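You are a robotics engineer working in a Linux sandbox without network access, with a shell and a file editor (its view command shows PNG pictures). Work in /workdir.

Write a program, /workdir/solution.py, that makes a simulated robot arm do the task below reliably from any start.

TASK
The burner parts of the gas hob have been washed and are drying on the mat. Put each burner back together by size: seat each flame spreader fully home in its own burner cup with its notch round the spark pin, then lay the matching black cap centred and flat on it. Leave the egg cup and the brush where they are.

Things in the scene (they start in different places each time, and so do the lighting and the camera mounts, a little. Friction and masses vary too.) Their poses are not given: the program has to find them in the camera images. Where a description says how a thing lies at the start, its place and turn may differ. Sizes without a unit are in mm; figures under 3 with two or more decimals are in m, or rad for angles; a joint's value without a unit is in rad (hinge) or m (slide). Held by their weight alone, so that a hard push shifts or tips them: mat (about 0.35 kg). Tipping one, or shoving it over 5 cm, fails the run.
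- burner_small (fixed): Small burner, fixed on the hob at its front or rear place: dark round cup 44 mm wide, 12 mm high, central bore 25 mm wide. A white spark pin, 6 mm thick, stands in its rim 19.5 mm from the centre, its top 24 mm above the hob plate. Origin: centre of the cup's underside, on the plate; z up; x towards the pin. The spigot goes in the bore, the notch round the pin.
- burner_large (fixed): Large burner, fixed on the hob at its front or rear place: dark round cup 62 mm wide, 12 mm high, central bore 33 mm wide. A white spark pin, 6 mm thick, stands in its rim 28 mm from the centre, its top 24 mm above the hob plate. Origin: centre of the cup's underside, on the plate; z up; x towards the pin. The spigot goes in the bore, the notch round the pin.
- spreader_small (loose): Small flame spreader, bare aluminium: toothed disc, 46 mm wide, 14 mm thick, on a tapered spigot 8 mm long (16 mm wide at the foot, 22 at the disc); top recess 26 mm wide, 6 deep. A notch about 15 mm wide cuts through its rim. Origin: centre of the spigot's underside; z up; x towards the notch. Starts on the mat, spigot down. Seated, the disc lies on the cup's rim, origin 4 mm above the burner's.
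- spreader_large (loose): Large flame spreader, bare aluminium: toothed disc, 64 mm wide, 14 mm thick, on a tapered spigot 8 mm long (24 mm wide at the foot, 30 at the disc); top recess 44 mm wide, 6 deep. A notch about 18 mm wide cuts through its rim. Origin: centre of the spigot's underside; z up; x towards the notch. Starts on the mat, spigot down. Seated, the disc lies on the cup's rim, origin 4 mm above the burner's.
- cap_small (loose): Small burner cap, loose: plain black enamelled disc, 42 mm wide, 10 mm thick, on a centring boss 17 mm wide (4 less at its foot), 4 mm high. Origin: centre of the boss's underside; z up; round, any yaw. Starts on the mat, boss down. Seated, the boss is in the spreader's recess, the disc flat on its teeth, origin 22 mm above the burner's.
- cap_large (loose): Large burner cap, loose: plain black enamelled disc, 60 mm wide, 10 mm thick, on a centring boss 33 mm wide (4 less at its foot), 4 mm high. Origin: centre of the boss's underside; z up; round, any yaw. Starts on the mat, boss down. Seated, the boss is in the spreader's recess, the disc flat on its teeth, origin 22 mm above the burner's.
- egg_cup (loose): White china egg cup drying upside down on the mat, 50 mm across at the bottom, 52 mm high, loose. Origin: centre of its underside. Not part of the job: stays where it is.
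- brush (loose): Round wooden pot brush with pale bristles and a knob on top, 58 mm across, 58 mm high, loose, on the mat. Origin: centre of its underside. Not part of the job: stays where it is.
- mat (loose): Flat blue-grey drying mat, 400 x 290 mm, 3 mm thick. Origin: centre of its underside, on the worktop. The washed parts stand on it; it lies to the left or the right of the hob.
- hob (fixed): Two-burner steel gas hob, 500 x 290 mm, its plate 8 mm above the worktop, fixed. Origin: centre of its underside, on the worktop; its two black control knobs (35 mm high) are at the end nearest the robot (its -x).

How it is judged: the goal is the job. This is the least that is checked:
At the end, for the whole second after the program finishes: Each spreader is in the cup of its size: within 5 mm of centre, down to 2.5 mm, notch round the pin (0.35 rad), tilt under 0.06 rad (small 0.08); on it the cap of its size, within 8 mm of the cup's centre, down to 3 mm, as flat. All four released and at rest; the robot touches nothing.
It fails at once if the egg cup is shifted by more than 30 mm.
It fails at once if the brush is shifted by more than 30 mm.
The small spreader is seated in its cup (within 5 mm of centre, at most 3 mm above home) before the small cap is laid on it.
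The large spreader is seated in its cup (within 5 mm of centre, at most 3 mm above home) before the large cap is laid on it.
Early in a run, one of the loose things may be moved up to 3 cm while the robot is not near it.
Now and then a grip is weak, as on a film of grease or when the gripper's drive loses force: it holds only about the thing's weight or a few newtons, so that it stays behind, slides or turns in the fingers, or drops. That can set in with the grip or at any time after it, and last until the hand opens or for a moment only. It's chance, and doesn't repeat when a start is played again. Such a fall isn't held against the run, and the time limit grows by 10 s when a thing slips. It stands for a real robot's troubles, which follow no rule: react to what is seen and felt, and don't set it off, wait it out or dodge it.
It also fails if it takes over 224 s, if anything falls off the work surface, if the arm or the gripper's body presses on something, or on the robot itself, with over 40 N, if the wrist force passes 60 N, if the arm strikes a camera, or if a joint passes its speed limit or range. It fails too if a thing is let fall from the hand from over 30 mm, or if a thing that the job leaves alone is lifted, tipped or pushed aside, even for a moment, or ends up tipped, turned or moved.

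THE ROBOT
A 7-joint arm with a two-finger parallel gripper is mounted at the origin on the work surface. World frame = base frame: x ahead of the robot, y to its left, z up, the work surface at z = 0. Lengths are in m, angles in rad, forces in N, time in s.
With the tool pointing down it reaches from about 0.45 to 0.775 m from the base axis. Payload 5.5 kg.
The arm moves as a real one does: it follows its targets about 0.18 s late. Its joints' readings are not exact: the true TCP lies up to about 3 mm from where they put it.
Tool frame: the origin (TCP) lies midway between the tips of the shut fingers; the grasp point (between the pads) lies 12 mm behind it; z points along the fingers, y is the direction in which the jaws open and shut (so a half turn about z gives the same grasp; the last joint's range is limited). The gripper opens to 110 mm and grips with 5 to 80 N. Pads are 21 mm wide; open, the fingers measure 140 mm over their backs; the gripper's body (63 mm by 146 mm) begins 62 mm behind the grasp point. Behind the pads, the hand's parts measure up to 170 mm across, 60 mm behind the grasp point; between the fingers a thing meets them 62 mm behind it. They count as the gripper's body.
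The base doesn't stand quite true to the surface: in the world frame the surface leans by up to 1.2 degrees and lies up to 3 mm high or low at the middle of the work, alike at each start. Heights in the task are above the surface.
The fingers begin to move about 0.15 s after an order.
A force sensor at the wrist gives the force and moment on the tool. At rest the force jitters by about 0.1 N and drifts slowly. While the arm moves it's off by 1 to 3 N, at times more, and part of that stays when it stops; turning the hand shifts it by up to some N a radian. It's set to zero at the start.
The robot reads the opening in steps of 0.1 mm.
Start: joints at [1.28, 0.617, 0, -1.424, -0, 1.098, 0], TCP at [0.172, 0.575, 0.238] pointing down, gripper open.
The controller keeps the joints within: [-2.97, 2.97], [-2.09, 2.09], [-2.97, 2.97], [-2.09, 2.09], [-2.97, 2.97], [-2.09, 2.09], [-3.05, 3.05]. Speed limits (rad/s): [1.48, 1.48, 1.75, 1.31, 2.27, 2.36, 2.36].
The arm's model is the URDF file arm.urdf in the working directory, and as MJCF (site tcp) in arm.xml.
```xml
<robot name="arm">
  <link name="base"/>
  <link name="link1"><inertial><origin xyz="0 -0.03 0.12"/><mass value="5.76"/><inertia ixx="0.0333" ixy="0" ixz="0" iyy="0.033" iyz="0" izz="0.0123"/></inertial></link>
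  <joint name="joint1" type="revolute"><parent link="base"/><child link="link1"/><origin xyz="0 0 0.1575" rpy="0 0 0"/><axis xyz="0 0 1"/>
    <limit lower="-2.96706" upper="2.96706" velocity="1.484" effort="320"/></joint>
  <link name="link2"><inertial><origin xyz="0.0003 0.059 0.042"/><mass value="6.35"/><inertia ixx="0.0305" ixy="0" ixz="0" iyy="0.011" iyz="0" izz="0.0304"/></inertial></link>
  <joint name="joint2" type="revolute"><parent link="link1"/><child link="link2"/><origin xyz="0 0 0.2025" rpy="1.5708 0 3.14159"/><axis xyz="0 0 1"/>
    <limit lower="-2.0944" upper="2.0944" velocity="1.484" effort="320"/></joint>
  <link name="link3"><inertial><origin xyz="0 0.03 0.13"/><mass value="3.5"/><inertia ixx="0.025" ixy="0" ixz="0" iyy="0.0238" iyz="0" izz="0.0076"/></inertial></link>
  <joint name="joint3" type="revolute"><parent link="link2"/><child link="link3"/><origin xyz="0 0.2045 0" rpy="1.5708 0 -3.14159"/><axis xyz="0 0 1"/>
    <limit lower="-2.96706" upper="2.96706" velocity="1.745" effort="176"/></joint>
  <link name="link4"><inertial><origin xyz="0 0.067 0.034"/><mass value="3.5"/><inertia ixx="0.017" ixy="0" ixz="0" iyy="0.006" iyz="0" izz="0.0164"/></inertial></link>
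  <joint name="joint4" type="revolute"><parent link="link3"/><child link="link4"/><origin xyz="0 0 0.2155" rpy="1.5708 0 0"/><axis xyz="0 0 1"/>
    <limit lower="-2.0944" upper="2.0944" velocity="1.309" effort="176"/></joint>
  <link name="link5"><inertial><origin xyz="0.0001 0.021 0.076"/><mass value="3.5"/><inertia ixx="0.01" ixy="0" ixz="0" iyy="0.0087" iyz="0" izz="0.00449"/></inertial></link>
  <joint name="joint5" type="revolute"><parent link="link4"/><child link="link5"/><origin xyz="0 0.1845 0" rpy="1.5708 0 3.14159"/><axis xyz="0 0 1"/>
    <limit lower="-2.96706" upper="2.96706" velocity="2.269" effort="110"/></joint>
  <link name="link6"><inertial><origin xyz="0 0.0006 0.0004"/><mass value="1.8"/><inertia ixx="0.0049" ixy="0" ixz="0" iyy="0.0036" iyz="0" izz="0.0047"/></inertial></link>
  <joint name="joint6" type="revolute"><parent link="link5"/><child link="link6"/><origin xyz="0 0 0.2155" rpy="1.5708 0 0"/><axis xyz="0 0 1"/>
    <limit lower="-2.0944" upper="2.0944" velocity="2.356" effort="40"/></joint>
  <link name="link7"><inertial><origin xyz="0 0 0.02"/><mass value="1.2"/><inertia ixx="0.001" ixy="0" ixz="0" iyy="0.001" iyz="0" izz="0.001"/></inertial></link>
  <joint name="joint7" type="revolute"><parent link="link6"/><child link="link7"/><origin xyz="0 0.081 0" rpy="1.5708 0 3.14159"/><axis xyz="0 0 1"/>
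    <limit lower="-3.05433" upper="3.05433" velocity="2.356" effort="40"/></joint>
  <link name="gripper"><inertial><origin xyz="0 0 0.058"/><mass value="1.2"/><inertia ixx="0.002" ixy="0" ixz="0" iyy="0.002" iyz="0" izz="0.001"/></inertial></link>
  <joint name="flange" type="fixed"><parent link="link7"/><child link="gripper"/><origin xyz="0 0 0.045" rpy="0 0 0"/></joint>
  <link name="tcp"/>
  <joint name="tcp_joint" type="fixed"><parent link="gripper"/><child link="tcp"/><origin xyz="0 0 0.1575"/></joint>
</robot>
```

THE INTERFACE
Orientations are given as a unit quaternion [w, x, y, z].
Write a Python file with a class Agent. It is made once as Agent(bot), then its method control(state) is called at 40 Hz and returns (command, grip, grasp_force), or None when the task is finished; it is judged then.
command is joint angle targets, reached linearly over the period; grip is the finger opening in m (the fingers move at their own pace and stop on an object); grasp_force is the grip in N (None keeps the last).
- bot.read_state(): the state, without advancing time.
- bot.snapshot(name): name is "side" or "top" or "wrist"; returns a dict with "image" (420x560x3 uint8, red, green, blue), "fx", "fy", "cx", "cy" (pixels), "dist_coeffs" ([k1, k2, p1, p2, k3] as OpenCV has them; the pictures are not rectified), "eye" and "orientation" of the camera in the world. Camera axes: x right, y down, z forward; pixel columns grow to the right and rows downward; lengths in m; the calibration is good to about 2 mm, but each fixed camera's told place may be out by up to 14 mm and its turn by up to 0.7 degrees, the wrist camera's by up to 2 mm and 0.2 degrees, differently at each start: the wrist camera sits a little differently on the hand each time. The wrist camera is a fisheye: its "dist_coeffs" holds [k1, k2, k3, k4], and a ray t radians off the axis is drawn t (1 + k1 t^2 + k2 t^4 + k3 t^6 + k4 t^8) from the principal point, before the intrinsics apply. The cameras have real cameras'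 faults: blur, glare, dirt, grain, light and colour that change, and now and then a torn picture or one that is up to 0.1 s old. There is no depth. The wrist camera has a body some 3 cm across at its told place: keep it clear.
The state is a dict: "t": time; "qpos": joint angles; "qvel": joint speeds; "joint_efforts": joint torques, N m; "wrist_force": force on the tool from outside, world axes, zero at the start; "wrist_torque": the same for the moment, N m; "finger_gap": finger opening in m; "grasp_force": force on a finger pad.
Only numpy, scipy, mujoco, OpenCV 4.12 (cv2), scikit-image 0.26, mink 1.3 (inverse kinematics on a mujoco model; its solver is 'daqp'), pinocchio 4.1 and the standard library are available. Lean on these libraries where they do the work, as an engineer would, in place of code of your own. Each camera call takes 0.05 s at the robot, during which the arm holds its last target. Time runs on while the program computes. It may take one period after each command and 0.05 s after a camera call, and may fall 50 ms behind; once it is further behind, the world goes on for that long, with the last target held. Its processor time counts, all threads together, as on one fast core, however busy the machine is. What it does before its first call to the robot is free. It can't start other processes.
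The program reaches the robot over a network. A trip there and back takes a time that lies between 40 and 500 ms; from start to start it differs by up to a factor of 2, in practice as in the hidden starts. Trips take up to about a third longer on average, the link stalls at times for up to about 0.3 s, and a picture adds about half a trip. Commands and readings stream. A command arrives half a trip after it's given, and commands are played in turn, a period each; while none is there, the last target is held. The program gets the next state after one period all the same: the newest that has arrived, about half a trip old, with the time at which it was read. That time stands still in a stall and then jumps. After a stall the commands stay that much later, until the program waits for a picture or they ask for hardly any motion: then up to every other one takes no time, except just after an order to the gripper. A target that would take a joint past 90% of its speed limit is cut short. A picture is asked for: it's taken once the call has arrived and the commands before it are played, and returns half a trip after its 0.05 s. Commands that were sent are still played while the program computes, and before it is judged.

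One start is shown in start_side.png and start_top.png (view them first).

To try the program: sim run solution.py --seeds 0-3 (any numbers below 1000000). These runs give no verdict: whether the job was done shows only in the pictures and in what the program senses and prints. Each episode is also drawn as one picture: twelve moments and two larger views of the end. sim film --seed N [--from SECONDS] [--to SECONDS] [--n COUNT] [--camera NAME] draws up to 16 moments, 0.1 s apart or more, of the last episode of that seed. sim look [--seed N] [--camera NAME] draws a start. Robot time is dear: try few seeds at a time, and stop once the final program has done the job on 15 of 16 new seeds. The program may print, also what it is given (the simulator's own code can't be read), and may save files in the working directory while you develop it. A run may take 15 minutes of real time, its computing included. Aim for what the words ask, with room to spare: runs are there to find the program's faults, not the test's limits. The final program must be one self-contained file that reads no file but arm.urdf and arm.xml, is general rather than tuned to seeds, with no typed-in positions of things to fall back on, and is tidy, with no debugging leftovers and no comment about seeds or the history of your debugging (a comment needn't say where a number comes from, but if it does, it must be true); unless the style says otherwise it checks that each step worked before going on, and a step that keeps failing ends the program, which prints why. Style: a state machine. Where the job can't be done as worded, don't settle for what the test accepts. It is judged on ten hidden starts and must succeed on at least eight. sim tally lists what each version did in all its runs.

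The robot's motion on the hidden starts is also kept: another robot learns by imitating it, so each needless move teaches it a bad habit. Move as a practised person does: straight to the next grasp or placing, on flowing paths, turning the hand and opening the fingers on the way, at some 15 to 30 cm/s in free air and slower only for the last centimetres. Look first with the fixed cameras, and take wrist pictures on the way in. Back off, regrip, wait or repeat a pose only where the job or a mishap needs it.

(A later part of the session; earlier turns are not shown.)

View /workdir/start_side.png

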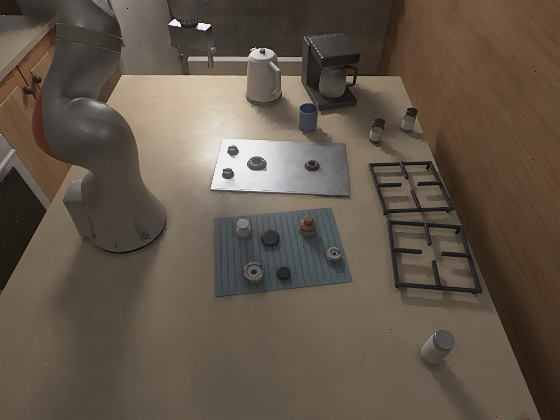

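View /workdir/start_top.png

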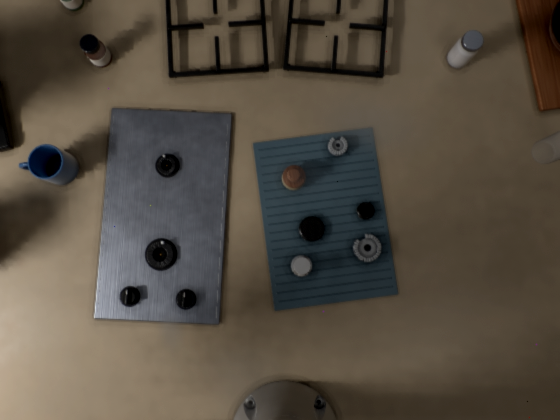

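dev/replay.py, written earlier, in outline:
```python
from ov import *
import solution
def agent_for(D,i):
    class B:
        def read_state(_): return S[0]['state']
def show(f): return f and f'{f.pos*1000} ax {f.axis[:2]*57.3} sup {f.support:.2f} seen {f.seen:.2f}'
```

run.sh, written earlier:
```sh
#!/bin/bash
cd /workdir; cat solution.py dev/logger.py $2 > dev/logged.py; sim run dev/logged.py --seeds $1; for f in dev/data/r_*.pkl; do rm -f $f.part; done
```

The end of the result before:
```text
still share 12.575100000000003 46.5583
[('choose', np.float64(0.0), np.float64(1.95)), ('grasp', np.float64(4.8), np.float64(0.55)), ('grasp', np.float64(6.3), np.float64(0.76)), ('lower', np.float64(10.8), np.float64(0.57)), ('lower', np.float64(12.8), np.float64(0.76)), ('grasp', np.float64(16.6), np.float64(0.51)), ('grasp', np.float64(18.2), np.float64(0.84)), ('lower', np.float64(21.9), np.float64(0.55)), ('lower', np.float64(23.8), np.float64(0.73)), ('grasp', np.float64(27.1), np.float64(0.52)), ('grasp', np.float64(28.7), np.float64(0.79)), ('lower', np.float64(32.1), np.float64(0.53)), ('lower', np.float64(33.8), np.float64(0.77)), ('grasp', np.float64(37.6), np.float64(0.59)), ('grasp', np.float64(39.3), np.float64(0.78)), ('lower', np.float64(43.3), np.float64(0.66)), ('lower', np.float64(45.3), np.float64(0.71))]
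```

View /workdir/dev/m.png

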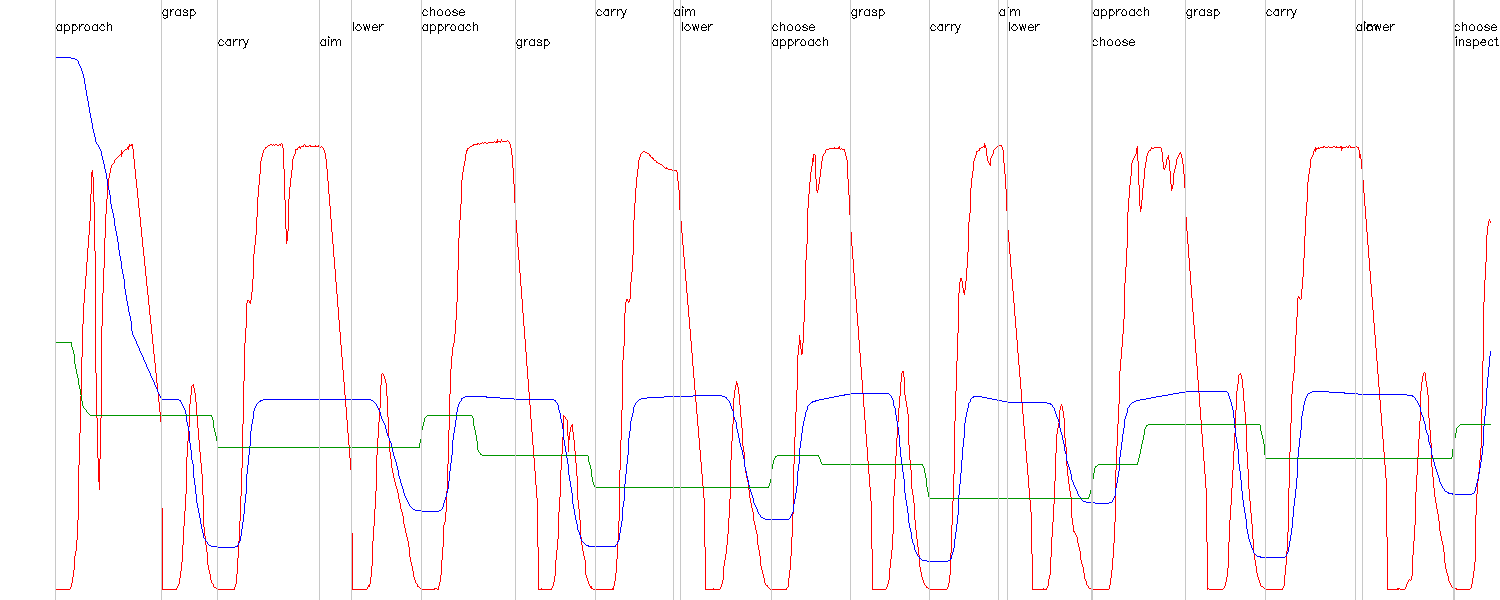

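```bash
cd /workdir && cat > dev/fault3.py <<'EOF'
_survey=_Base.survey
def _moved(s):
    r=yield from _survey(s)
    off=0.03*direction(np.random.default_rng().uniform(-3.14,3.14))
    first=min((s.scene.things[n] for n in JOBS[:2]),key=lambda p:distance(p.pos,s.arm.pose))
    names=[first.name] if MODE=='one' else [*JOBS,'egg_cup','brush']
    for n in names: s.scene.things[n].pos=s.scene.things[n].pos+off
    if MODE!='one': s.scene.mat.centre=s.scene.mat.centre+off[:2]
    print('   inject',names,off*1000)
    return r
_Base.survey=_moved
EOF
(echo "MODE='one'"; cat dev/fault3.py) > dev/f3a.py; (echo "MODE='all'"; cat dev/fault3.py) > dev/f3b.py
dev/run.sh 19 dev/f3a.py 2>&1 | cut -c1-150; dev/run.sh 20 dev/f3b.py 2>&1 | cut -c1-150;  dev/run.sh 21 dev/fault2.py 2>&1 | grep -v "hold\|lean" | cut -c1-150
```

```text
seed 19: ran (49.34 s, 1.33 s of it while the program computed)
  peaks (forces smoothed over 0.04 s; joint_speed as a share of its limit): {'wrist_N': 3.3, 'joint_speed': 0.57}
  printed:
    /workdir/dev/data/r_1799220801732167505.pkl
       inject ['spreader_large'] [-24.  18.   0.]
          fit spreader_large [563.  242.6   4.1] tilt 0.2 sup 0.81 seen 0.96
          hold0 [-0.  0. 16.] yaw -28.1 head 90 gap 63.9
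          lean spreader_large [ 404.  -242.7   68.8] tilt 0.5 sup 0.72 seen 0.94 [(0.72, 0), (0.73, 1), (0.73, 1), (0.55, 46)]
          fit burner_large [ 436.  -284.1    8. ] tilt 0.1 sup 0.97 seen 0.68
          lean spreader_large [ 368.9 -240.9   69.4] tilt 0.7 sup 0.70 seen 0.94 [(0.7, 1), (0.7, 1), (0.7, 1), (0.55, 46)]
          fit burner_large [ 436.1 -284.4    8. ] tilt 0.1 sup 0.97 seen 1.00
          hold [-0.2  0.1 15.4] axis [  0.7  -0.2 -57.3] yaw -28.7 pin -5.0 gap 63.8 err [-2.1 -2.1 -0.7]
      14.8 s  spreader_large placed
          fit spreader_small [446.8 114.2   6.7] tilt 0.1 sup 0.82 seen 1.00
          hold0 [ 0.  0. 16.] yaw 0.3 head 69 gap 45.8
          lean spreader_small [ 635.8 -261.1   66.1] tilt 0.3 sup 0.67 seen 0.93 [(0.67, 0), (0.58, 24), (0.65, 4), (0.66, 4)]
          fit burner_small [ 645.8 -296.1    4.6] tilt 0.1 sup 0.98 seen 0.87
          hold [ 0.3 -0.  15.7] axis [ -0.3  -0.  -57.3] yaw -0.3 pin -9.0 gap 45.6 err [-2.1 -2.  -0.8]
      25.5 s  spreader_small placed
          fit cap_small [702.5  41.2   0.9] tilt 0.0 sup 0.86 seen 1.00
          hold0 [ 0. -0.  7.] yaw 9.2 head -9 gap 40.6
          lean cap_small [ 646.6 -250.3   75.5] tilt 0.2 sup 0.95 seen 0.75 [(0.95, 0), (0.96, 1), (0.96, 1), (0.95, 3)]
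          lean spreader_small [ 647.8 -294.1   12.7] tilt 0.1 sup 0.79 seen 0.97 [(0.79, 0), (0.78, 1), (0.65, 17), (0.64, 14)]
          hold [-0.6 -0.   6.1] axis [ -0.2   0.  -57.3] yaw 9.2 pin -9.0 gap 40.5 err [-2.1 -2.  -0.8]
      35.6 s  cap_small placed
          fit cap_large [581.7  65.6   3.7] tilt 0.0 sup 0.95 seen 1.00
          hold0 [ 0. -0.  7.] yaw 8.4 head -8 gap 58.8
          lean cap_large [ 417.3 -223.8   78.9] tilt 0.2 sup 0.90 seen 0.77 [(0.9, 0), (0.88, 1), (0.88, 1), (0.62, 30)]
          lean spreader_large [ 436.2 -283.7   13.7] tilt 0.2 sup 0.80 seen 1.00 [(0.8, 0), (0.8, 2), (0.78, 3), (0.75, 6)]
          hold [-0.7 -0.   6.2] axis [ -0.2   0.1 -57.3] yaw 8.4 pin -5.0 gap 58.5 err [-2.2 -2.  -0.8]
      45.8 s  cap_large placed
          fit cap_large [ 436.1 -283.    31.9] tilt 1.1 sup 0.74 seen 1.00
          fit cap_small [ 646.2 -294.7   27.6] tilt 1.4 sup 0.84 seen 1.00
      47.8 s  both burners are assembled
seed 19 drawn, picture: /workdir/pics/film_33_19.png
1 run
seed 20: ran (49.01 s, 1.13 s of it while the program computed)
  peaks (forces smoothed over 0.04 s; joint_speed as a share of its limit): {'wrist_N': 3.26, 'joint_speed': 0.69}
  printed:
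    /workdir/dev/data/r_1799220854229523296.pkl
       inject ['spreader_large', 'spreader_small', 'cap_large', 'cap_small', 'egg_cup', 'brush'] [ -2.5 -29.9   0. ]
          fit spreader_small [525.4 266.3   5. ] tilt 0.0 sup 0.78 seen 0.99
          hold0 [ 0.  0. 16.] yaw -0.8 head 167 gap 45.8
          lean spreader_small [ 441.5 -108.5   69.3] tilt 0.3 sup 0.73 seen 0.93 [(0.73, 0), (0.72, 1), (0.72, 1), (0.55, 22)]
          fit burner_small [ 446.3 -178.7    9.4] tilt 0.2 sup 0.98 seen 1.00
          hold [-0.1 -0.1 15.9] axis [ -0.1   0.2 -57.3] yaw -0.2 pin -11.0 gap 45.6 err [-1.5 -0.9 -0.2]
      13.4 s  spreader_small placed
          fit spreader_large [565.4  59.2   3.5] tilt 0.2 sup 0.83 seen 1.00
          hold0 [ 0. -0. 16.] yaw 0.3 head -77 gap 64.0
          lean spreader_large [ 613.7 -111.    68.6] tilt 0.6 sup 0.71 seen 0.94 [(0.71, 1), (0.7, 2), (0.7, 2), (0.53, 45)]
          fit burner_large [ 656.  -179.3    4.5] tilt 0.2 sup 0.97 seen 1.00
          hold [-0.6 -0.2 16.1] axis [ -0.1   0.6 -57.3] yaw -0.3 pin 18.0 gap 63.8 err [-1.6 -0.9  0. ]
      23.9 s  spreader_large placed
          fit cap_small [463.9  50.7   5.4] tilt 0.0 sup 0.91 seen 1.00
          hold0 [0. 0. 7.] yaw -18.8 head 19 gap 40.6
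          lean cap_small [ 422.7 -141.3   80.6] tilt 0.3 sup 0.92 seen 0.75 [(0.92, 0), (0.95, 3), (0.95, 3), (0.95, 5)]
          lean spreader_small [ 447.4 -176.4   17.3] tilt 0.4 sup 0.75 seen 1.00 [(0.75, 0), (0.75, 2), (0.7, 7), (0.67, 10)]
          hold [-0.9  0.   5.7] axis [ -0.3  -0.  -57.3] yaw -18.8 pin -11.0 gap 40.6 err [-1.6 -0.9 -0.2]
      33.9 s  cap_small placed
          fit cap_large [438.2 205.4   6.8] tilt 0.0 sup 0.93 seen 1.00
          hold0 [-0.  0.  7.] yaw -19.4 head 19 gap 58.6
          lean cap_large [ 611.6 -132.9   75.8] tilt 0.4 sup 0.93 seen 0.77 [(0.93, 0), (0.96, 2), (0.96, 2), (0.97, 3)]
          lean spreader_large [ 655.5 -178.2   10.2] tilt 0.6 sup 0.79 seen 1.00 [(0.79, 1), (0.78, 3), (0.62, 29), (0.62, 27)]
          hold [-1.2  0.2  5.8] axis [ -0.4  -0.1 -57.3] yaw -19.4 pin 18.0 gap 58.5 err [-1.6 -0.9  0. ]
      44.8 s  cap_large placed
          fit cap_large [ 654.6 -178.6   26.9] tilt 1.2 sup 0.87 seen 1.00
          fit cap_small [ 445.5 -177.1   30.9] tilt 1.4 sup 0.76 seen 1.00
      47.4 s  both burners are assembled
seed 20 drawn, picture: /workdir/pics/film_34_20.png
1 run
seed 21: ran (100.36 s, 3.58 s of it while the program computed)
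  peaks (forces smoothed over 0.04 s; joint_speed as a share of its limit): {'wrist_N': 3.41, 'joint_speed': 0.7}
  printed:
    /workdir/dev/data/r_1799220910869744310.pkl
          fit spreader_small [ 389.3 -187.4    5.7] tilt 0.1 sup 0.80 seen 1.00
          fit burner_small [467.1 182.5  11.2] tilt 0.1 sup 0.96 seen 1.00
       inject spreader_small [-36.7 -23.7   0. ]
      12.8 s  spreader_small slipped from the fingers
       -> seek 12.8
          fit burner_small [466.9 181.8  11.1] tilt 0.0 sup 0.96 seen 1.00
      26.1 s  spreader_small placed
          fit spreader_large [ 540.1 -311.4    1.2] tilt 0.1 sup 0.82 seen 1.00
          fit burner_large [677.  171.1   7.1] tilt 0.1 sup 0.98 seen 0.92
       inject spreader_large [-7.   3.8  0. ]
      38.6 s  spreader_large slipped from the fingers
       -> seek 38.6
      40.5 s  spreader_large lies in its seat
          fit cap_large [ 645.1 -179.6    1.2] tilt 0.1 sup 0.93 seen 1.00
       inject cap_large [-6.7  8.1  0. ]
      50.5 s  cap_large slipped from the fingers
       -> seek 50.5
          fit cap_large [671.1 178.2  32.9] tilt 0.8 sup 0.77 seen 1.00
          fit cap_large [670.3 179.   31.1] tilt 6.7 sup 0.77 seen 1.00
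          fit cap_large [670.2 179.   31.4] tilt 7.2 sup 0.80 seen 1.00
      60.3 s  cap_large placed
          fit cap_small [ 367.2 -305.3    4.7] tilt 0.0 sup 0.87 seen 1.00
      72.4 s  spreader_small is not seated
       -> set_down 72.4
       -> seek 74.7
          fit burner_small [466.7 182.4  10.3] tilt 0.1 sup 0.95 seen 1.00
      88.6 s  spreader_small placed
          fit cap_small [446.8 101.   10.6] tilt 0.0 sup 0.92 seen 1.00
      96.7 s  cap_small placed
          fit cap_large [676.8 172.   29. ] tilt 1.7 sup 0.88 seen 1.00
          fit cap_small [466.8 183.3  33.9] tilt 1.0 sup 0.80 seen 1.00
      98.8 s  both burners are assembled
seed 21 drawn, picture: /workdir/pics/film_35_21.png
1 run
```

```bash
cd /workdir && cat dev/ov.py; python - <<'EOF'
import sys; sys.path.insert(0,'dev')
from replay import *
D=load(glob.glob('dev/data/r_*869744310*')[0])
for i,s in enumerate(D['shots']):
    print(i,round(s['state']['t'],1),s['st'],s['part'],[(f[0],(f[1][0]*1000).round(1).tolist(),round(np.degrees(tilt(f[1][1])),1),round(float(f[1][2]),2),round(float(f[1][3]),2)) for f in s['fits']], s['hold'] and round(s['hold'][2],2))
EOF
python dev/ov.py 869744310
```

View /workdir/dev/m.png

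```text
import sys; sys.path.insert(0,'/workdir')
from solution import *
import pickle,glob
def load(f):
    if f.endswith('.part'):
        out=[]; fh=open(f,'rb')
        try:
            while 1: out.append(pickle.load(fh))
        except EOFError: return dict(shots=out)
    return pickle.load(open(f,'rb'))
def tile(s,Z=2,box=(140,110,420,340),draw=True):
    x0,y0,x1,y1=box; im=s['shot']['image'][y0:y1,x0:x1]; im=cv2.resize(im,None,fx=Z,fy=Z,interpolation=cv2.INTER_CUBIC)
    im=(255*(im/np.percentile(im,99.5)).clip(0,1)**.8).astype(np.uint8); v=View(s['shot'])
    cols=[(255,0,0),(0,255,0),(0,100,255),(255,255,0),(255,0,255)]
    for j,(n,f,eye) in enumerate(s['fits'] if draw else []):
        v.eye=eye; e=outline(v,SHAPES[n],f[0],f[1])
        for u in (v.project(f[0]+e.points)-[x0,y0]+.5)*Z-.5: cv2.circle(im,tuple(u.round().astype(int)),1,cols[j%5],-1)
    cv2.putText(im,f"{s['st']} {s['part']} {s['state']['t']:.1f}",(4,14),0,.5,(255,255,0)); return im
def sheet(t,cols=4,name='dev/m.png'):
    t=t+[t[0]*0]*(-len(t)%cols); cv2.imwrite(name,np.vstack([np.hstack(t[i:i+cols]) for i in range(0,len(t),cols)])[...,::-1])
if __name__=='__main__':
    f=glob.glob(f'dev/data/r_*{sys.argv[1]}*')[0]; S=[s for s in load(f)['shots'][2:] if s['cam']=='wrist']
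    if len(sys.argv)>3: S=S[int(sys.argv[2]):int(sys.argv[3])]
    sheet([tile(s,Z=1.75,box=(140,112,420,340)) for s in S[:16]])
0 0.4 survey None [] None
1 1.4 survey None [] None
2 5.8 approach spreader_small [('spreader_small', [389.3, -187.4, 5.7], np.float64(0.1), 0.8, 1.0)] None
3 10.6 aim spreader_small [('spreader_small', [462.7, 140.2, 69.5], np.float64(0.5), 0.63, 0.93), ('burner_small', [467.1, 182.5, 11.2], np.float64(0.1), 0.96, 1.0)] -0.0
4 14.6 seek spreader_small [('spreader_small', [466.9, 175.1, 16.0], np.float64(0.1), 0.49, 1.0), ('spreader_small', [426.0, 159.2, 12.4], np.float64(24.3), 0.78, 1.0), ('spreader_small', [466.9, 174.9, 13.1], np.float64(0.1), 0.5, 1.0)] None
5 16.6 approach spreader_small [('spreader_small', [427.7, 160.0, 16.6], np.float64(25.9), 0.77, 1.0)] None
6 23.4 aim spreader_small [('spreader_small', [423.1, 159.0, 78.5], np.float64(24.8), 0.71, 0.92), ('burner_small', [466.9, 181.8, 11.1], np.float64(0.0), 0.96, 1.0)] 0.78
7 30.8 approach spreader_large [('spreader_large', [540.1, -311.4, 1.2], np.float64(0.1), 0.82, 1.0)] None
8 36.4 aim spreader_large [('spreader_large', [645.2, 118.6, 68.0], np.float64(0.6), 0.72, 0.94), ('burner_large', [677.0, 171.1, 7.1], np.float64(0.1), 0.98, 0.92)] -0.12
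9 40.5 seek spreader_large [('spreader_large', [678.4, 170.1, 10.7], np.float64(0.1), 0.87, 1.0)] None
10 43.3 approach cap_large [('cap_large', [645.1, -179.6, 1.2], np.float64(0.1), 0.93, 1.0)] None
11 48.0 aim cap_large [('cap_large', [647.8, 115.4, 78.2], np.float64(0.3), 0.93, 0.77), ('spreader_large', [679.1, 169.9, 11.6], np.float64(0.0), 0.81, 1.0)] 0.17
12 52.5 seek cap_large [('cap_large', [671.1, 178.2, 32.9], np.float64(0.8), 0.77, 1.0), ('cap_large', [676.6, 148.9, 4.5], np.float64(24.2), 0.42, 1.0), ('cap_large', [670.3, 179.0, 31.1], np.float64(6.7), 0.77, 1.0)] None
13 54.4 approach cap_large [('cap_large', [657.2, 186.8, 11.4], np.float64(18.2), 0.48, 1.0), ('cap_large', [670.2, 179.0, 31.4], np.float64(7.2), 0.8, 1.0)] None
14 58.0 aim cap_large [('cap_large', [643.1, 219.7, 80.8], np.float64(7.5), 0.95, 0.73), ('spreader_large', [678.4, 169.7, 10.6], np.float64(0.2), 0.81, 1.0)] 0.76
15 63.9 approach cap_small [('cap_small', [367.2, -305.3, 4.7], np.float64(0.0), 0.87, 1.0)] None
16 69.2 aim cap_small [('cap_small', [432.6, 155.1, 82.4], np.float64(0.2), 0.96, 0.75), ('spreader_small', [468.9, 183.1, 23.1], np.float64(15.3), 0.8, 0.95)] 0.75
17 70.9 aim cap_small [('cap_small', [420.6, 147.4, 82.6], np.float64(0.2), 0.96, 0.75), ('spreader_small', [469.0, 182.7, 23.6], np.float64(15.4), 0.81, 1.0)] 0.75
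18 72.4 aim cap_small [('cap_small', [408.6, 138.7, 82.7], np.float64(0.3), 0.86, 0.73), ('spreader_small', [468.8, 182.1, 23.9], np.float64(14.9), 0.81, 1.0)] 0.75
19 76.9 seek spreader_small [('spreader_small', [469.1, 184.5, 24.9], np.float64(18.2), 0.79, 1.0), ('spreader_small', [382.6, 223.8, 9.5], np.float64(29.2), 0.44, 1.0), ('spreader_small', [469.2, 184.5, 25.1], np.float64(18.4), 0.8, 1.0)] None
20 81.2 approach spreader_small [('spreader_small', [441.9, 164.7, 9.0], np.float64(16.0), 0.44, 1.0), ('spreader_small', [467.7, 183.7, 22.7], np.float64(16.1), 0.89, 1.0)] None
21 86.2 aim spreader_small [('spreader_small', [422.0, 171.8, 75.9], np.float64(17.8), 0.8, 0.93), ('burner_small', [466.7, 182.4, 10.3], np.float64(0.1), 0.95, 1.0)] -0.79
22 90.7 approach cap_small [('cap_small', [446.8, 101.0, 10.6], np.float64(0.0), 0.92, 1.0)] None
23 94.5 aim cap_small [('cap_small', [461.6, 137.4, 81.4], np.float64(0.1), 0.94, 0.75), ('spreader_small', [466.1, 183.8, 17.1], np.float64(0.2), 0.79, 1.0)] -1.22
24 98.8 inspect cap_small [('cap_large', [676.8, 172.0, 29.0], np.float64(1.7), 0.88, 1.0), ('cap_small', [466.8, 183.3, 33.9], np.float64(1.0), 0.8, 1.0)] None
```

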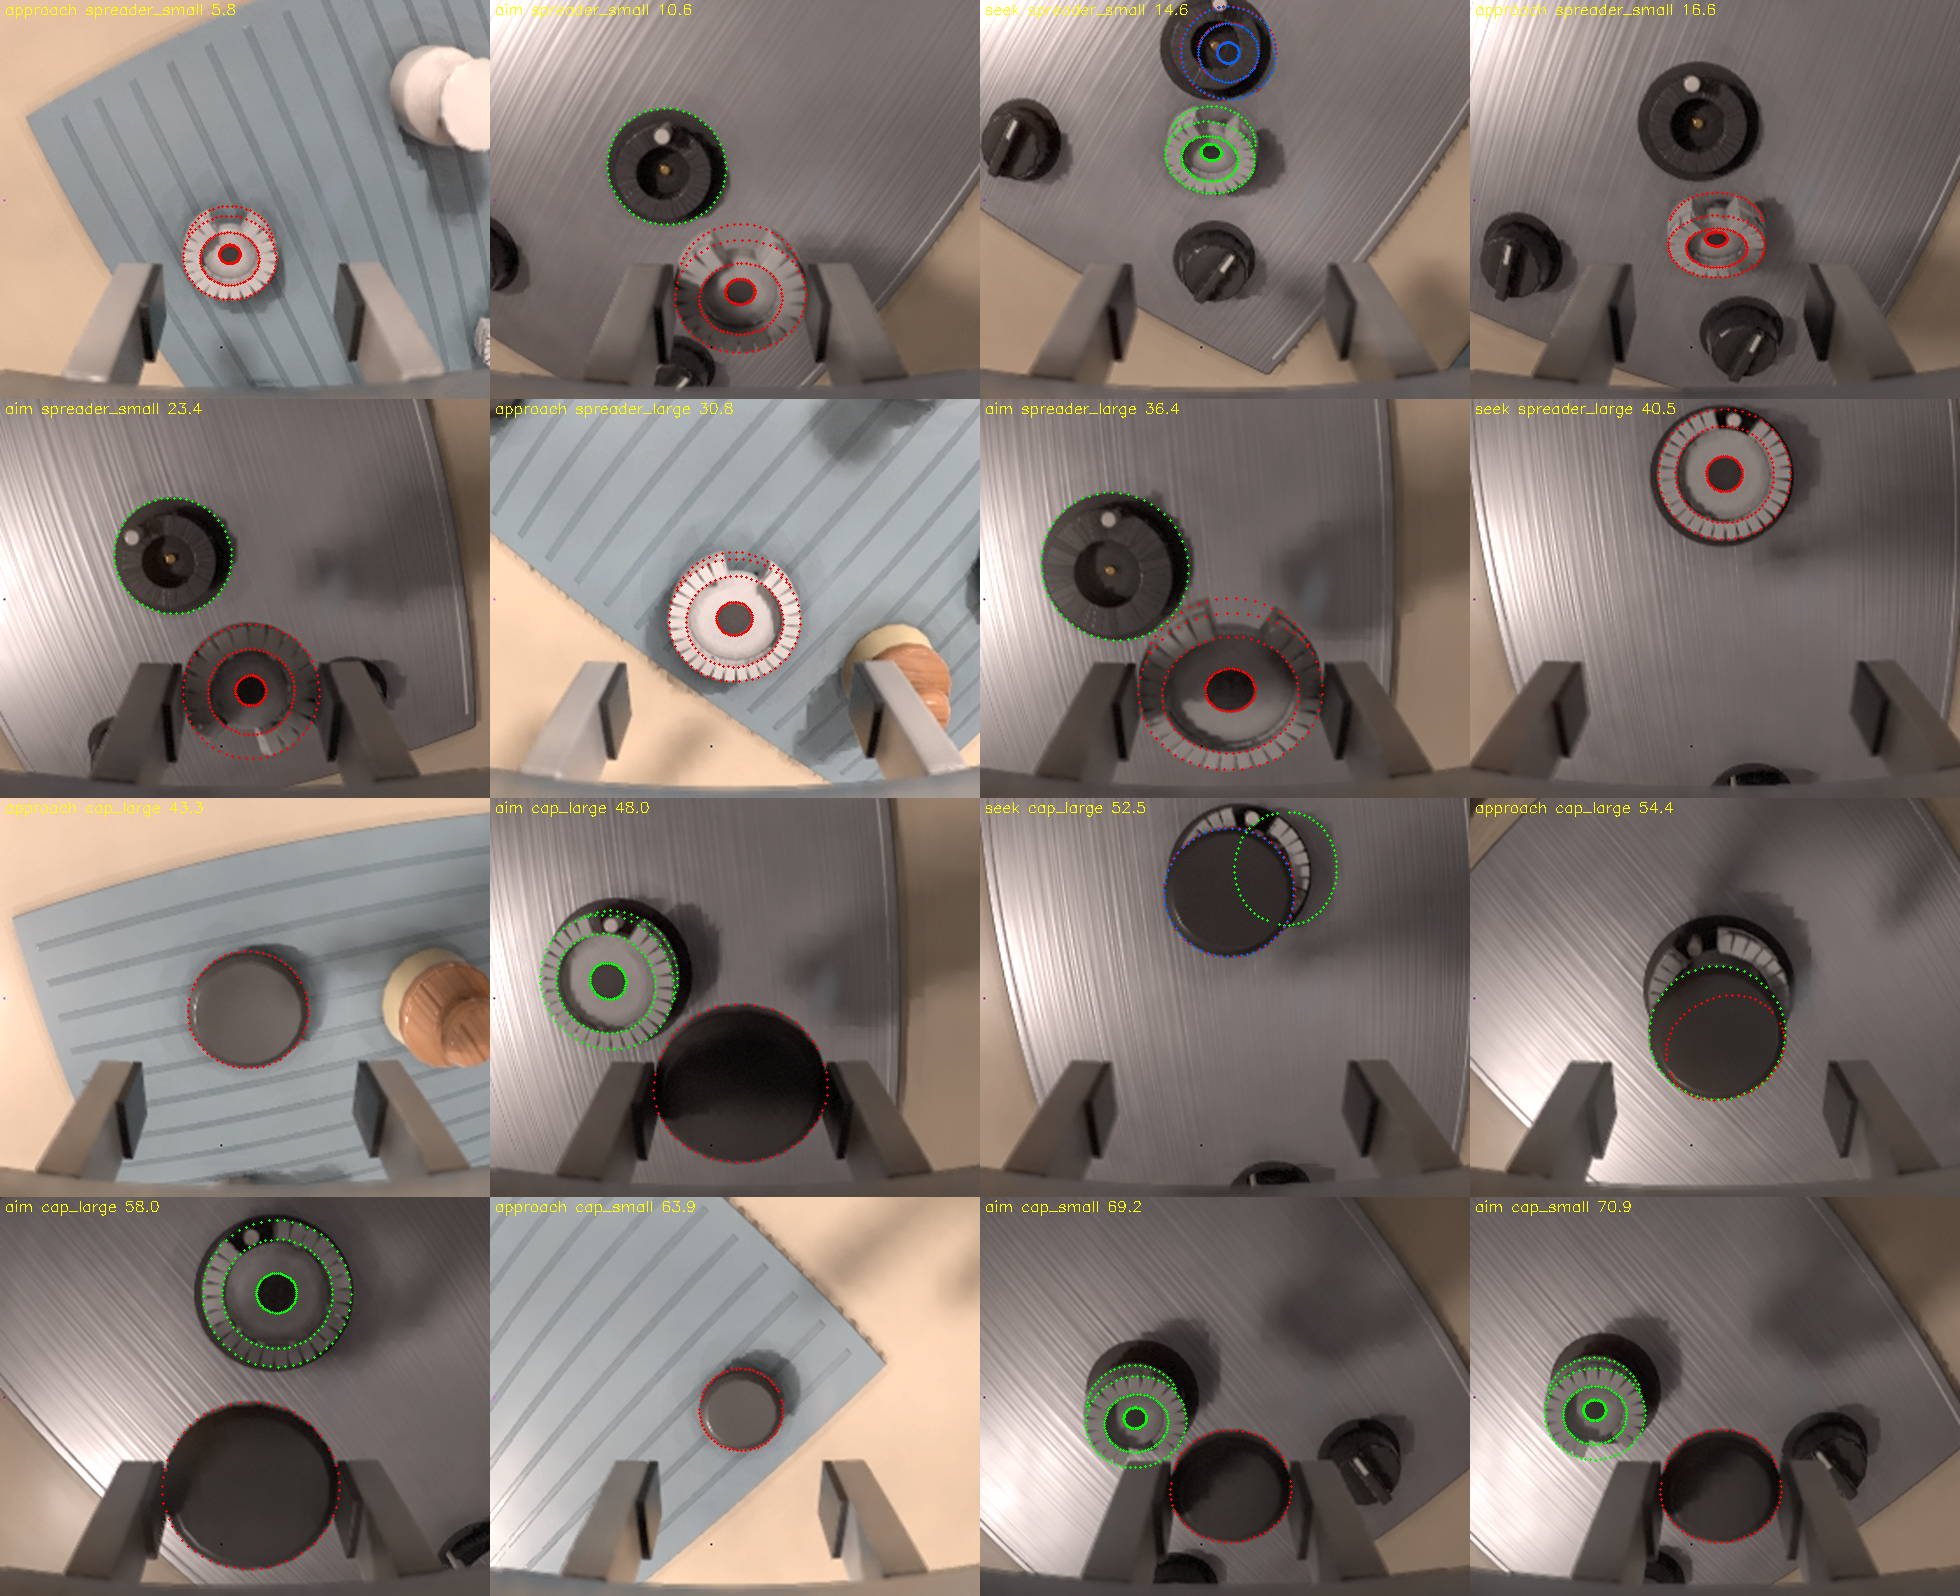

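```bash
cd /workdir && cat > dev/nt.py <<'EOF'
from replay import *
rows=[]
for f in sorted(glob.glob('dev/*/r_*.pkl')):
    try: D=load(f)
    except Exception as e: continue
    for s in D['shots']:
        if s['cam']!='wrist' or s['st'] not in('approach','seek') or not s['part'].startswith('spreader'): continue
        F=[x for x in s['fits'] if x[0]==s['part']]
        if not F: continue
        n,fit,eye=max(F,key=lambda x:x[1][2])
        if fit[2]<.65 or fit[3]<.75: continue
        rows.append(dict(shot=s['shot'],name=n,pos=fit[0],axis=fit[1],eye=eye,fallen=s['things'][n].get('fallen',False),key=f[-12:-4],t=s['state']['t']))
print(len(rows),sum(r['fallen'] for r in rows))
pickle.dump(rows,open('dev/nt.pkl','wb'))
T=[]
for i,r in enumerate(rows):
    if not r['fallen']: continue
    v=View(r['shot']); v.eye=r['eye']; th=Thing(r['name'],r['pos']); y=notch_yaw(v,th,r['pos'],r['axis'])
    c=v.project(r['pos']+r['axis']*.02); Z=2.2; M=np.array([[Z,0,110-Z*c[0]],[0,Z,110-Z*c[1]]])
    im=cv2.warpAffine(r['shot']['image'],M,(220,220),flags=cv2.INTER_CUBIC); im=(255*(im/np.percentile(im,99.5)).clip(0,1)**.8).astype(np.uint8)
    d=direction(y); d=d-r['axis']*(d@r['axis'])
    u=v.project(r['pos']+r['axis']*.022+d*(th.shape.radius+.006)); cv2.circle(im,tuple((M@[*u,1]).astype(int)),3,(255,0,0),-1)
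    cv2.putText(im,str(i),(3,14),0,.5,(255,255,0)); T.append(im)
sheet(T,8)
EOF
python dev/nt.py
```

View /workdir/dev/m.png

```text
Traceback (most recent call last):
  File "/workdir/dev/nt.py", line 1, in <module>
    from replay import *
  File "/workdir/dev/replay.py", line 1, in <module>
    from ov import *
  File "/workdir/dev/ov.py", line 2, in <module>
    from solution import *
  File "/workdir/solution.py", line 14, in <module>
    import mink
  File "/workdir/dev/nt.py", line 3, in <module>
    for f in sorted(glob.glob('dev/*/r_*.pkl')):
                    ^^^^
NameError: name 'glob' is not defined. Did you forget to import 'glob'?
```

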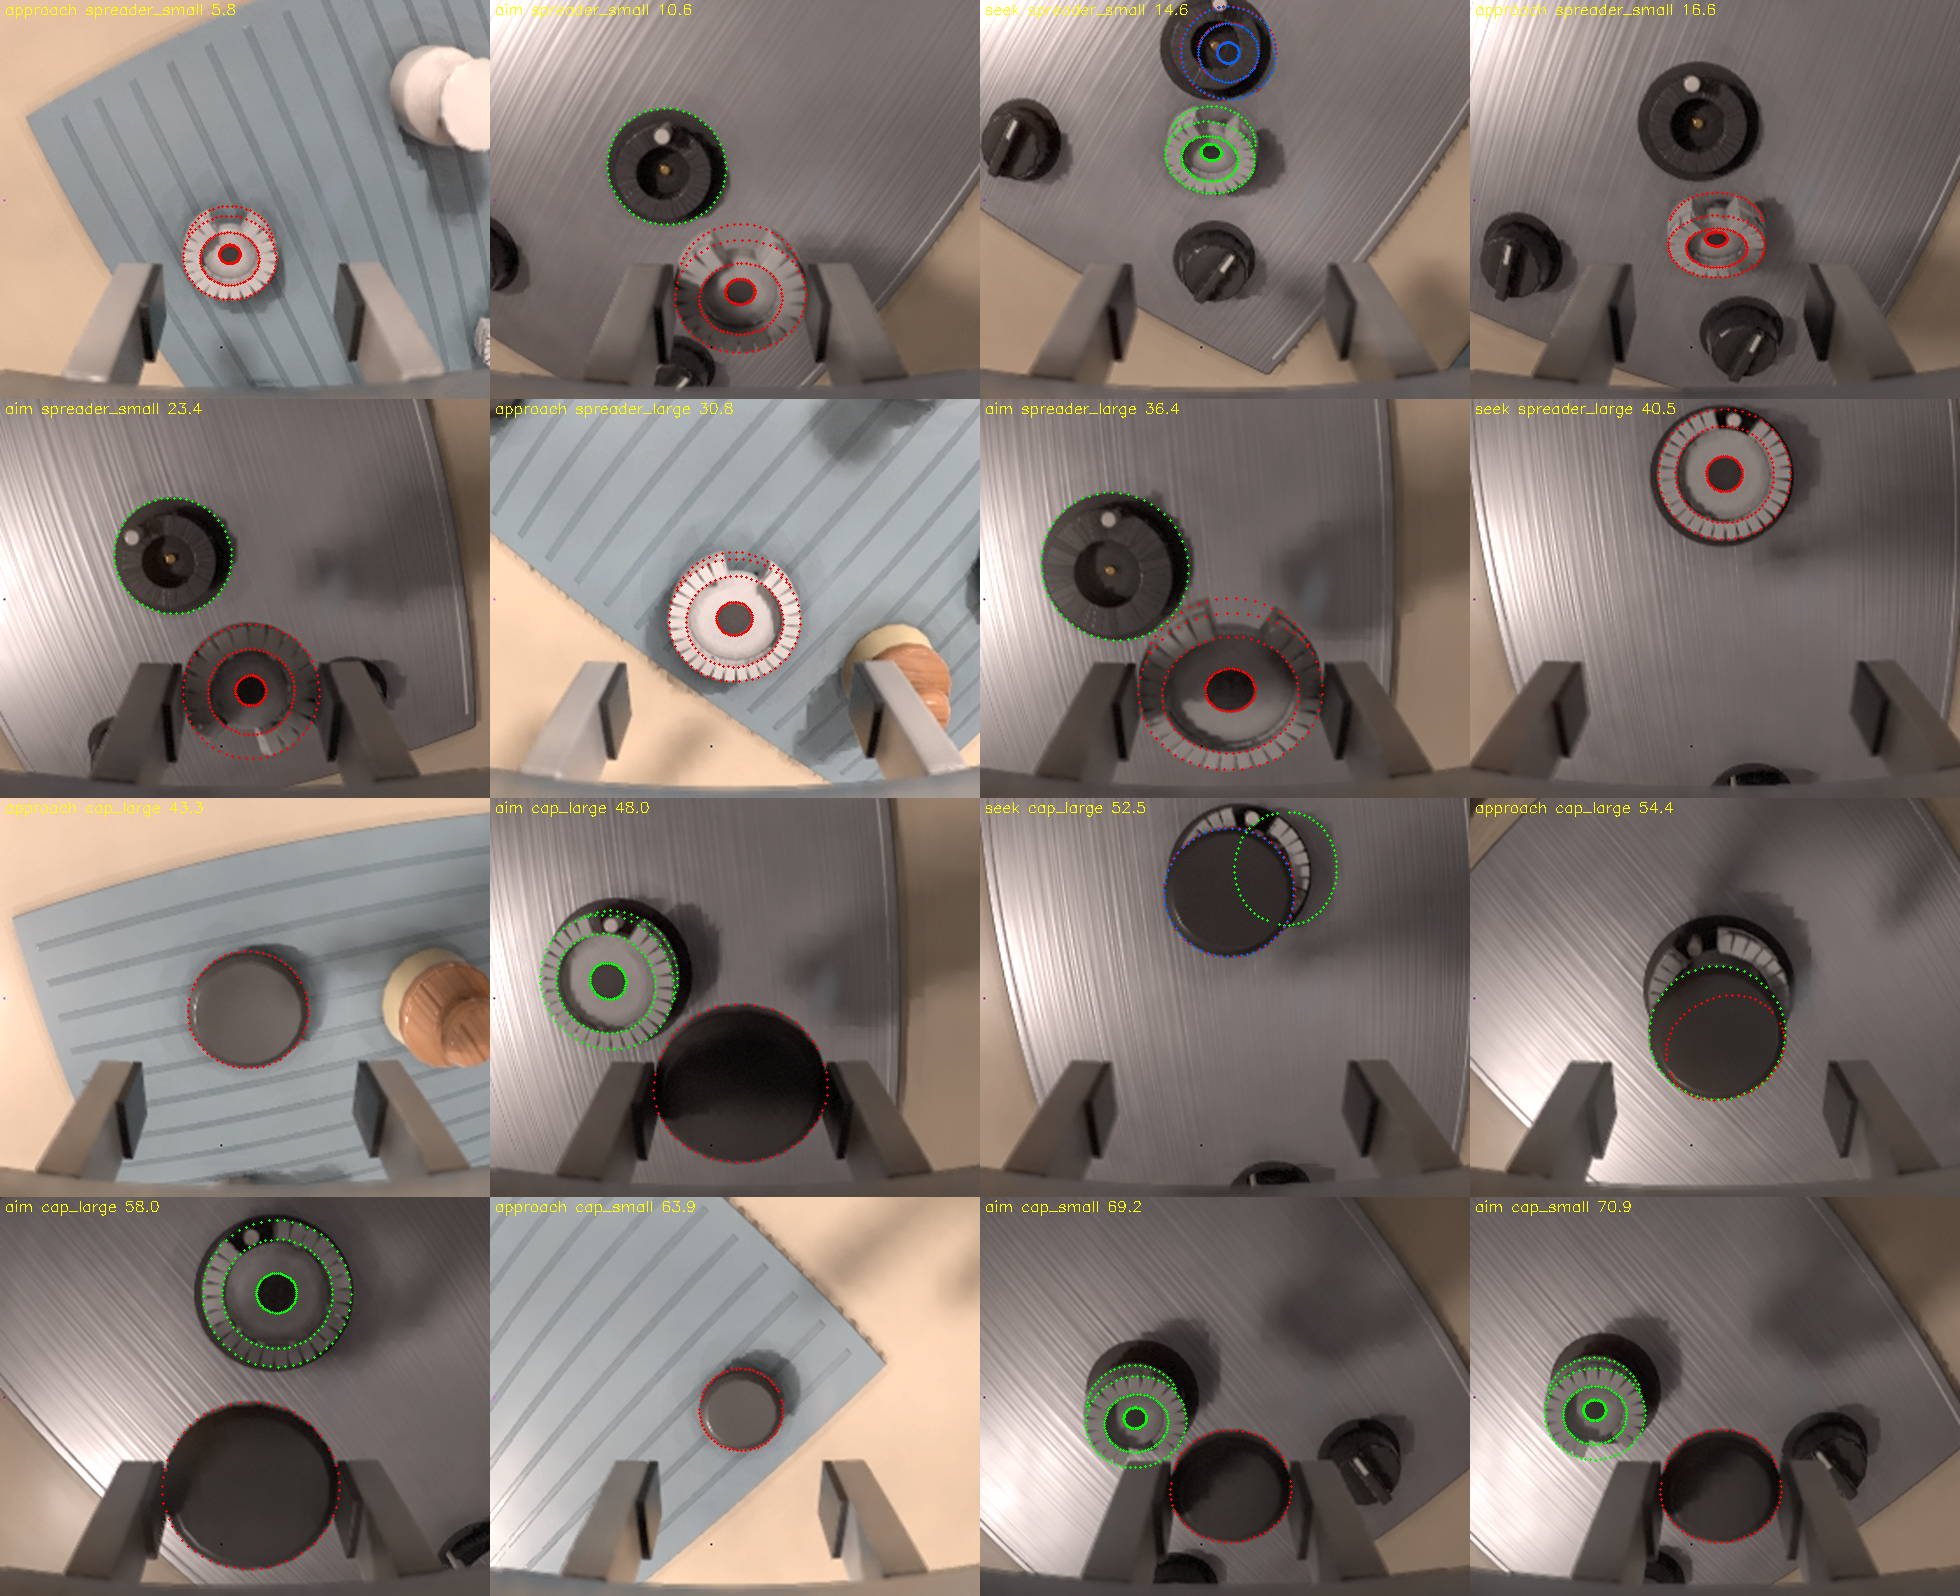

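```bash
cd /workdir && mv dev/nt.py dev/notchset.py && rm -f dev/m.png && python dev/notchset.py
```

View /workdir/dev/m.png

```text
94 42
```

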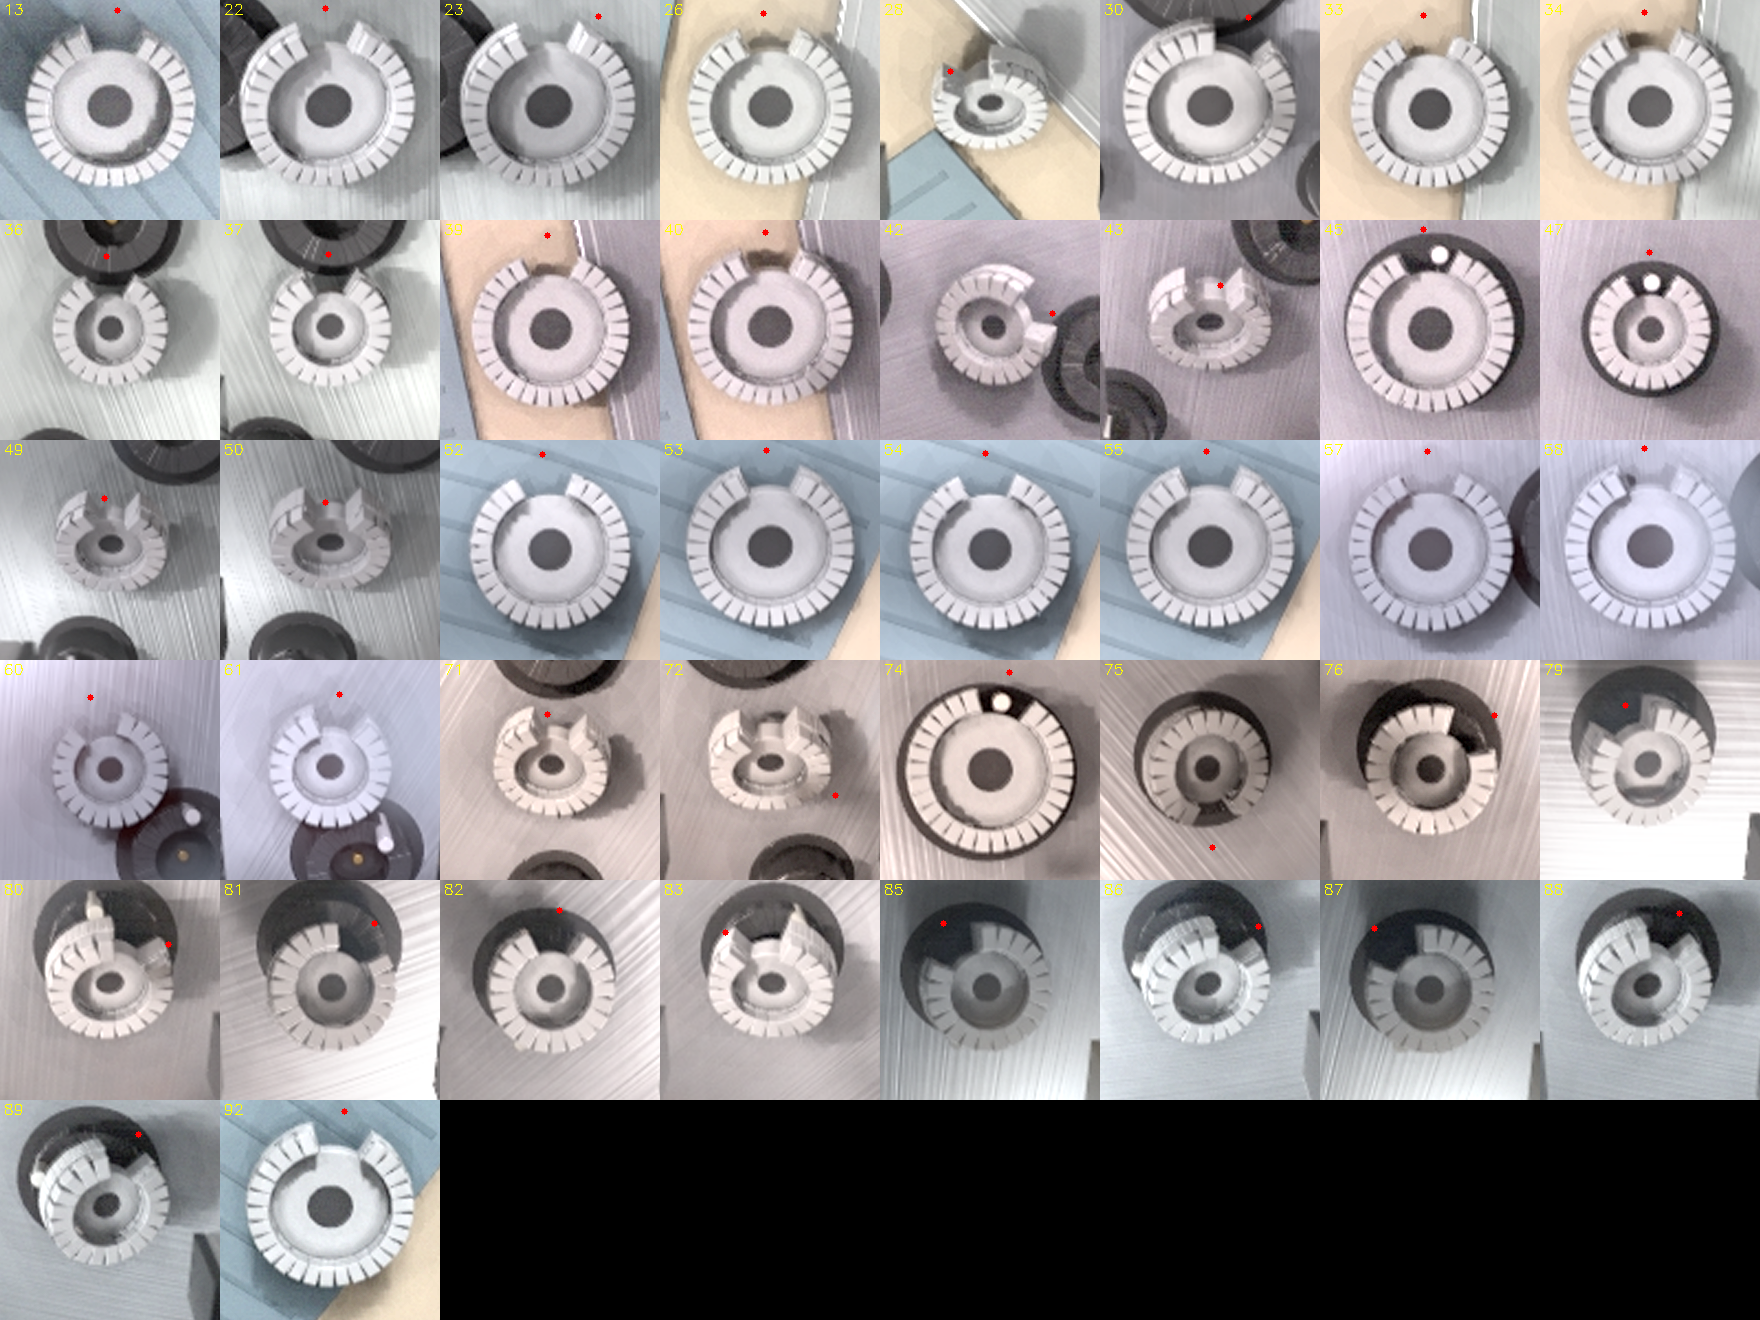

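```bash
cd /workdir && cat > dev/notch2.py <<'EOF'
from replay import *
import time
rows=pickle.load(open('dev/nt.pkl','rb'))
def parts(view, spreader, pos, axis, yaw):
    half, teeth, radius = NOTCH_HALF_ANGLE[spreader.size], TEETH[spreader.size], spreader.shape.radius
    tooth = 2 * (np.pi - half) / teeth
    turns = np.arange(-314,315)*.01
    def brightness(angles, line):
        radial = direction(yaw + turns[:, None] + angles) @ frame(axis).T
        points = np.array([pos + axis * height + (radius - inset) * radial for inset, height in line])
        return np.log(view.colours(points).mean((0, 3)) + 8)
    slots, on_top = half + tooth * np.arange(teeth + 1), [(0.002, 0.022), (0.003, 0.022), (0.004, 0.022)]
    left, middle, right = (brightness(slots + shift * tooth, on_top) for shift in (-0.3, 0, 0.3))
    depth = np.clip(np.minimum(left, right) - middle, -0.15, 0.15)
    a = depth[:, 1:-1].sum(1) - depth[:, [0, -1]].clip(0).sum(1)
    corner = [(0.0009, 0.011), (0.0009, 0.014), (0.0009, 0.017)]
    foot = [(0.002, 0.008), (0.004, 0.008), (0.006, 0.008)]
    b=0
    for line in (corner, foot):
        before, after = (brightness(np.array([-half, half]) + shift / radius, line) for shift in (-0.0009, 0.0009))
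        b = b+np.minimum(abs(after - before), 0.2).sum(1)
    return turns,a,b
R=[]
for i,r in enumerate(rows):
    v=View(r['shot']); v.eye=r['eye']; th=Thing(r['name'],r['pos']); y=notch_yaw(v,th,r['pos'],r['axis']); y1=sharpen_yaw(v,th,r['pos'],r['axis'],y)
    t0=time.time(); t,a,b=parts(v,th,r['pos'],r['axis'],y); dt=time.time()-t0
    out=[]
    for cap in (0,.1,.2,.3):
        s=a+b-np.minimum(.4*abs(t),cap) if cap else a+b
        k=s.argmax(); far=abs(wrap(t-t[k]))>.15; out.append((round(float(wrap(y+t[k]-y1)),2),round(float(s[k]-s[far].max()),2)))
    if any(abs(o[0])>.05 for o in out) or i in(23,28,72,80,83): print(i,r['name'],r['fallen'],round(y1-y,2),out)
    R.append(out[0][1])
print(dt,np.percentile(R,[5,25,50]))
EOF
python dev/notch2.py
```

```text
23 spreader_large True 0.0 [(0.43, 0.48), (0.43, 0.48), (0.43, 0.51), (0.43, 0.57)]
28 spreader_small True -0.07 [(0.0, 0.68), (0.0, 0.75), (0.0, 0.8), (0.0, 0.8)]
72 spreader_small True 0.04 [(2.12, 0.45), (2.12, 0.45), (2.12, 0.45), (2.12, 0.45)]
80 spreader_small True 0.2 [(-0.62, 0.02), (0.0, 0.0), (0.0, 0.07), (0.0, 0.07)]
81 spreader_small True 0.13 [(1.84, 0.05), (1.84, 0.05), (1.84, 0.05), (1.84, 0.05)]
83 spreader_small True -0.24 [(0.0, 0.64), (0.0, 0.65), (0.0, 0.73), (0.0, 0.73)]
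88 spreader_small True -0.16 [(0.91, 0.06), (0.91, 0.04), (0.0, 0.06), (0.0, 0.16)]
89 spreader_small True -0.14 [(0.9, 0.11), (0.9, 0.06), (0.0, 0.04), (0.0, 0.14)]
0.014400243759155273 [0.1 0.6 0.7]
```

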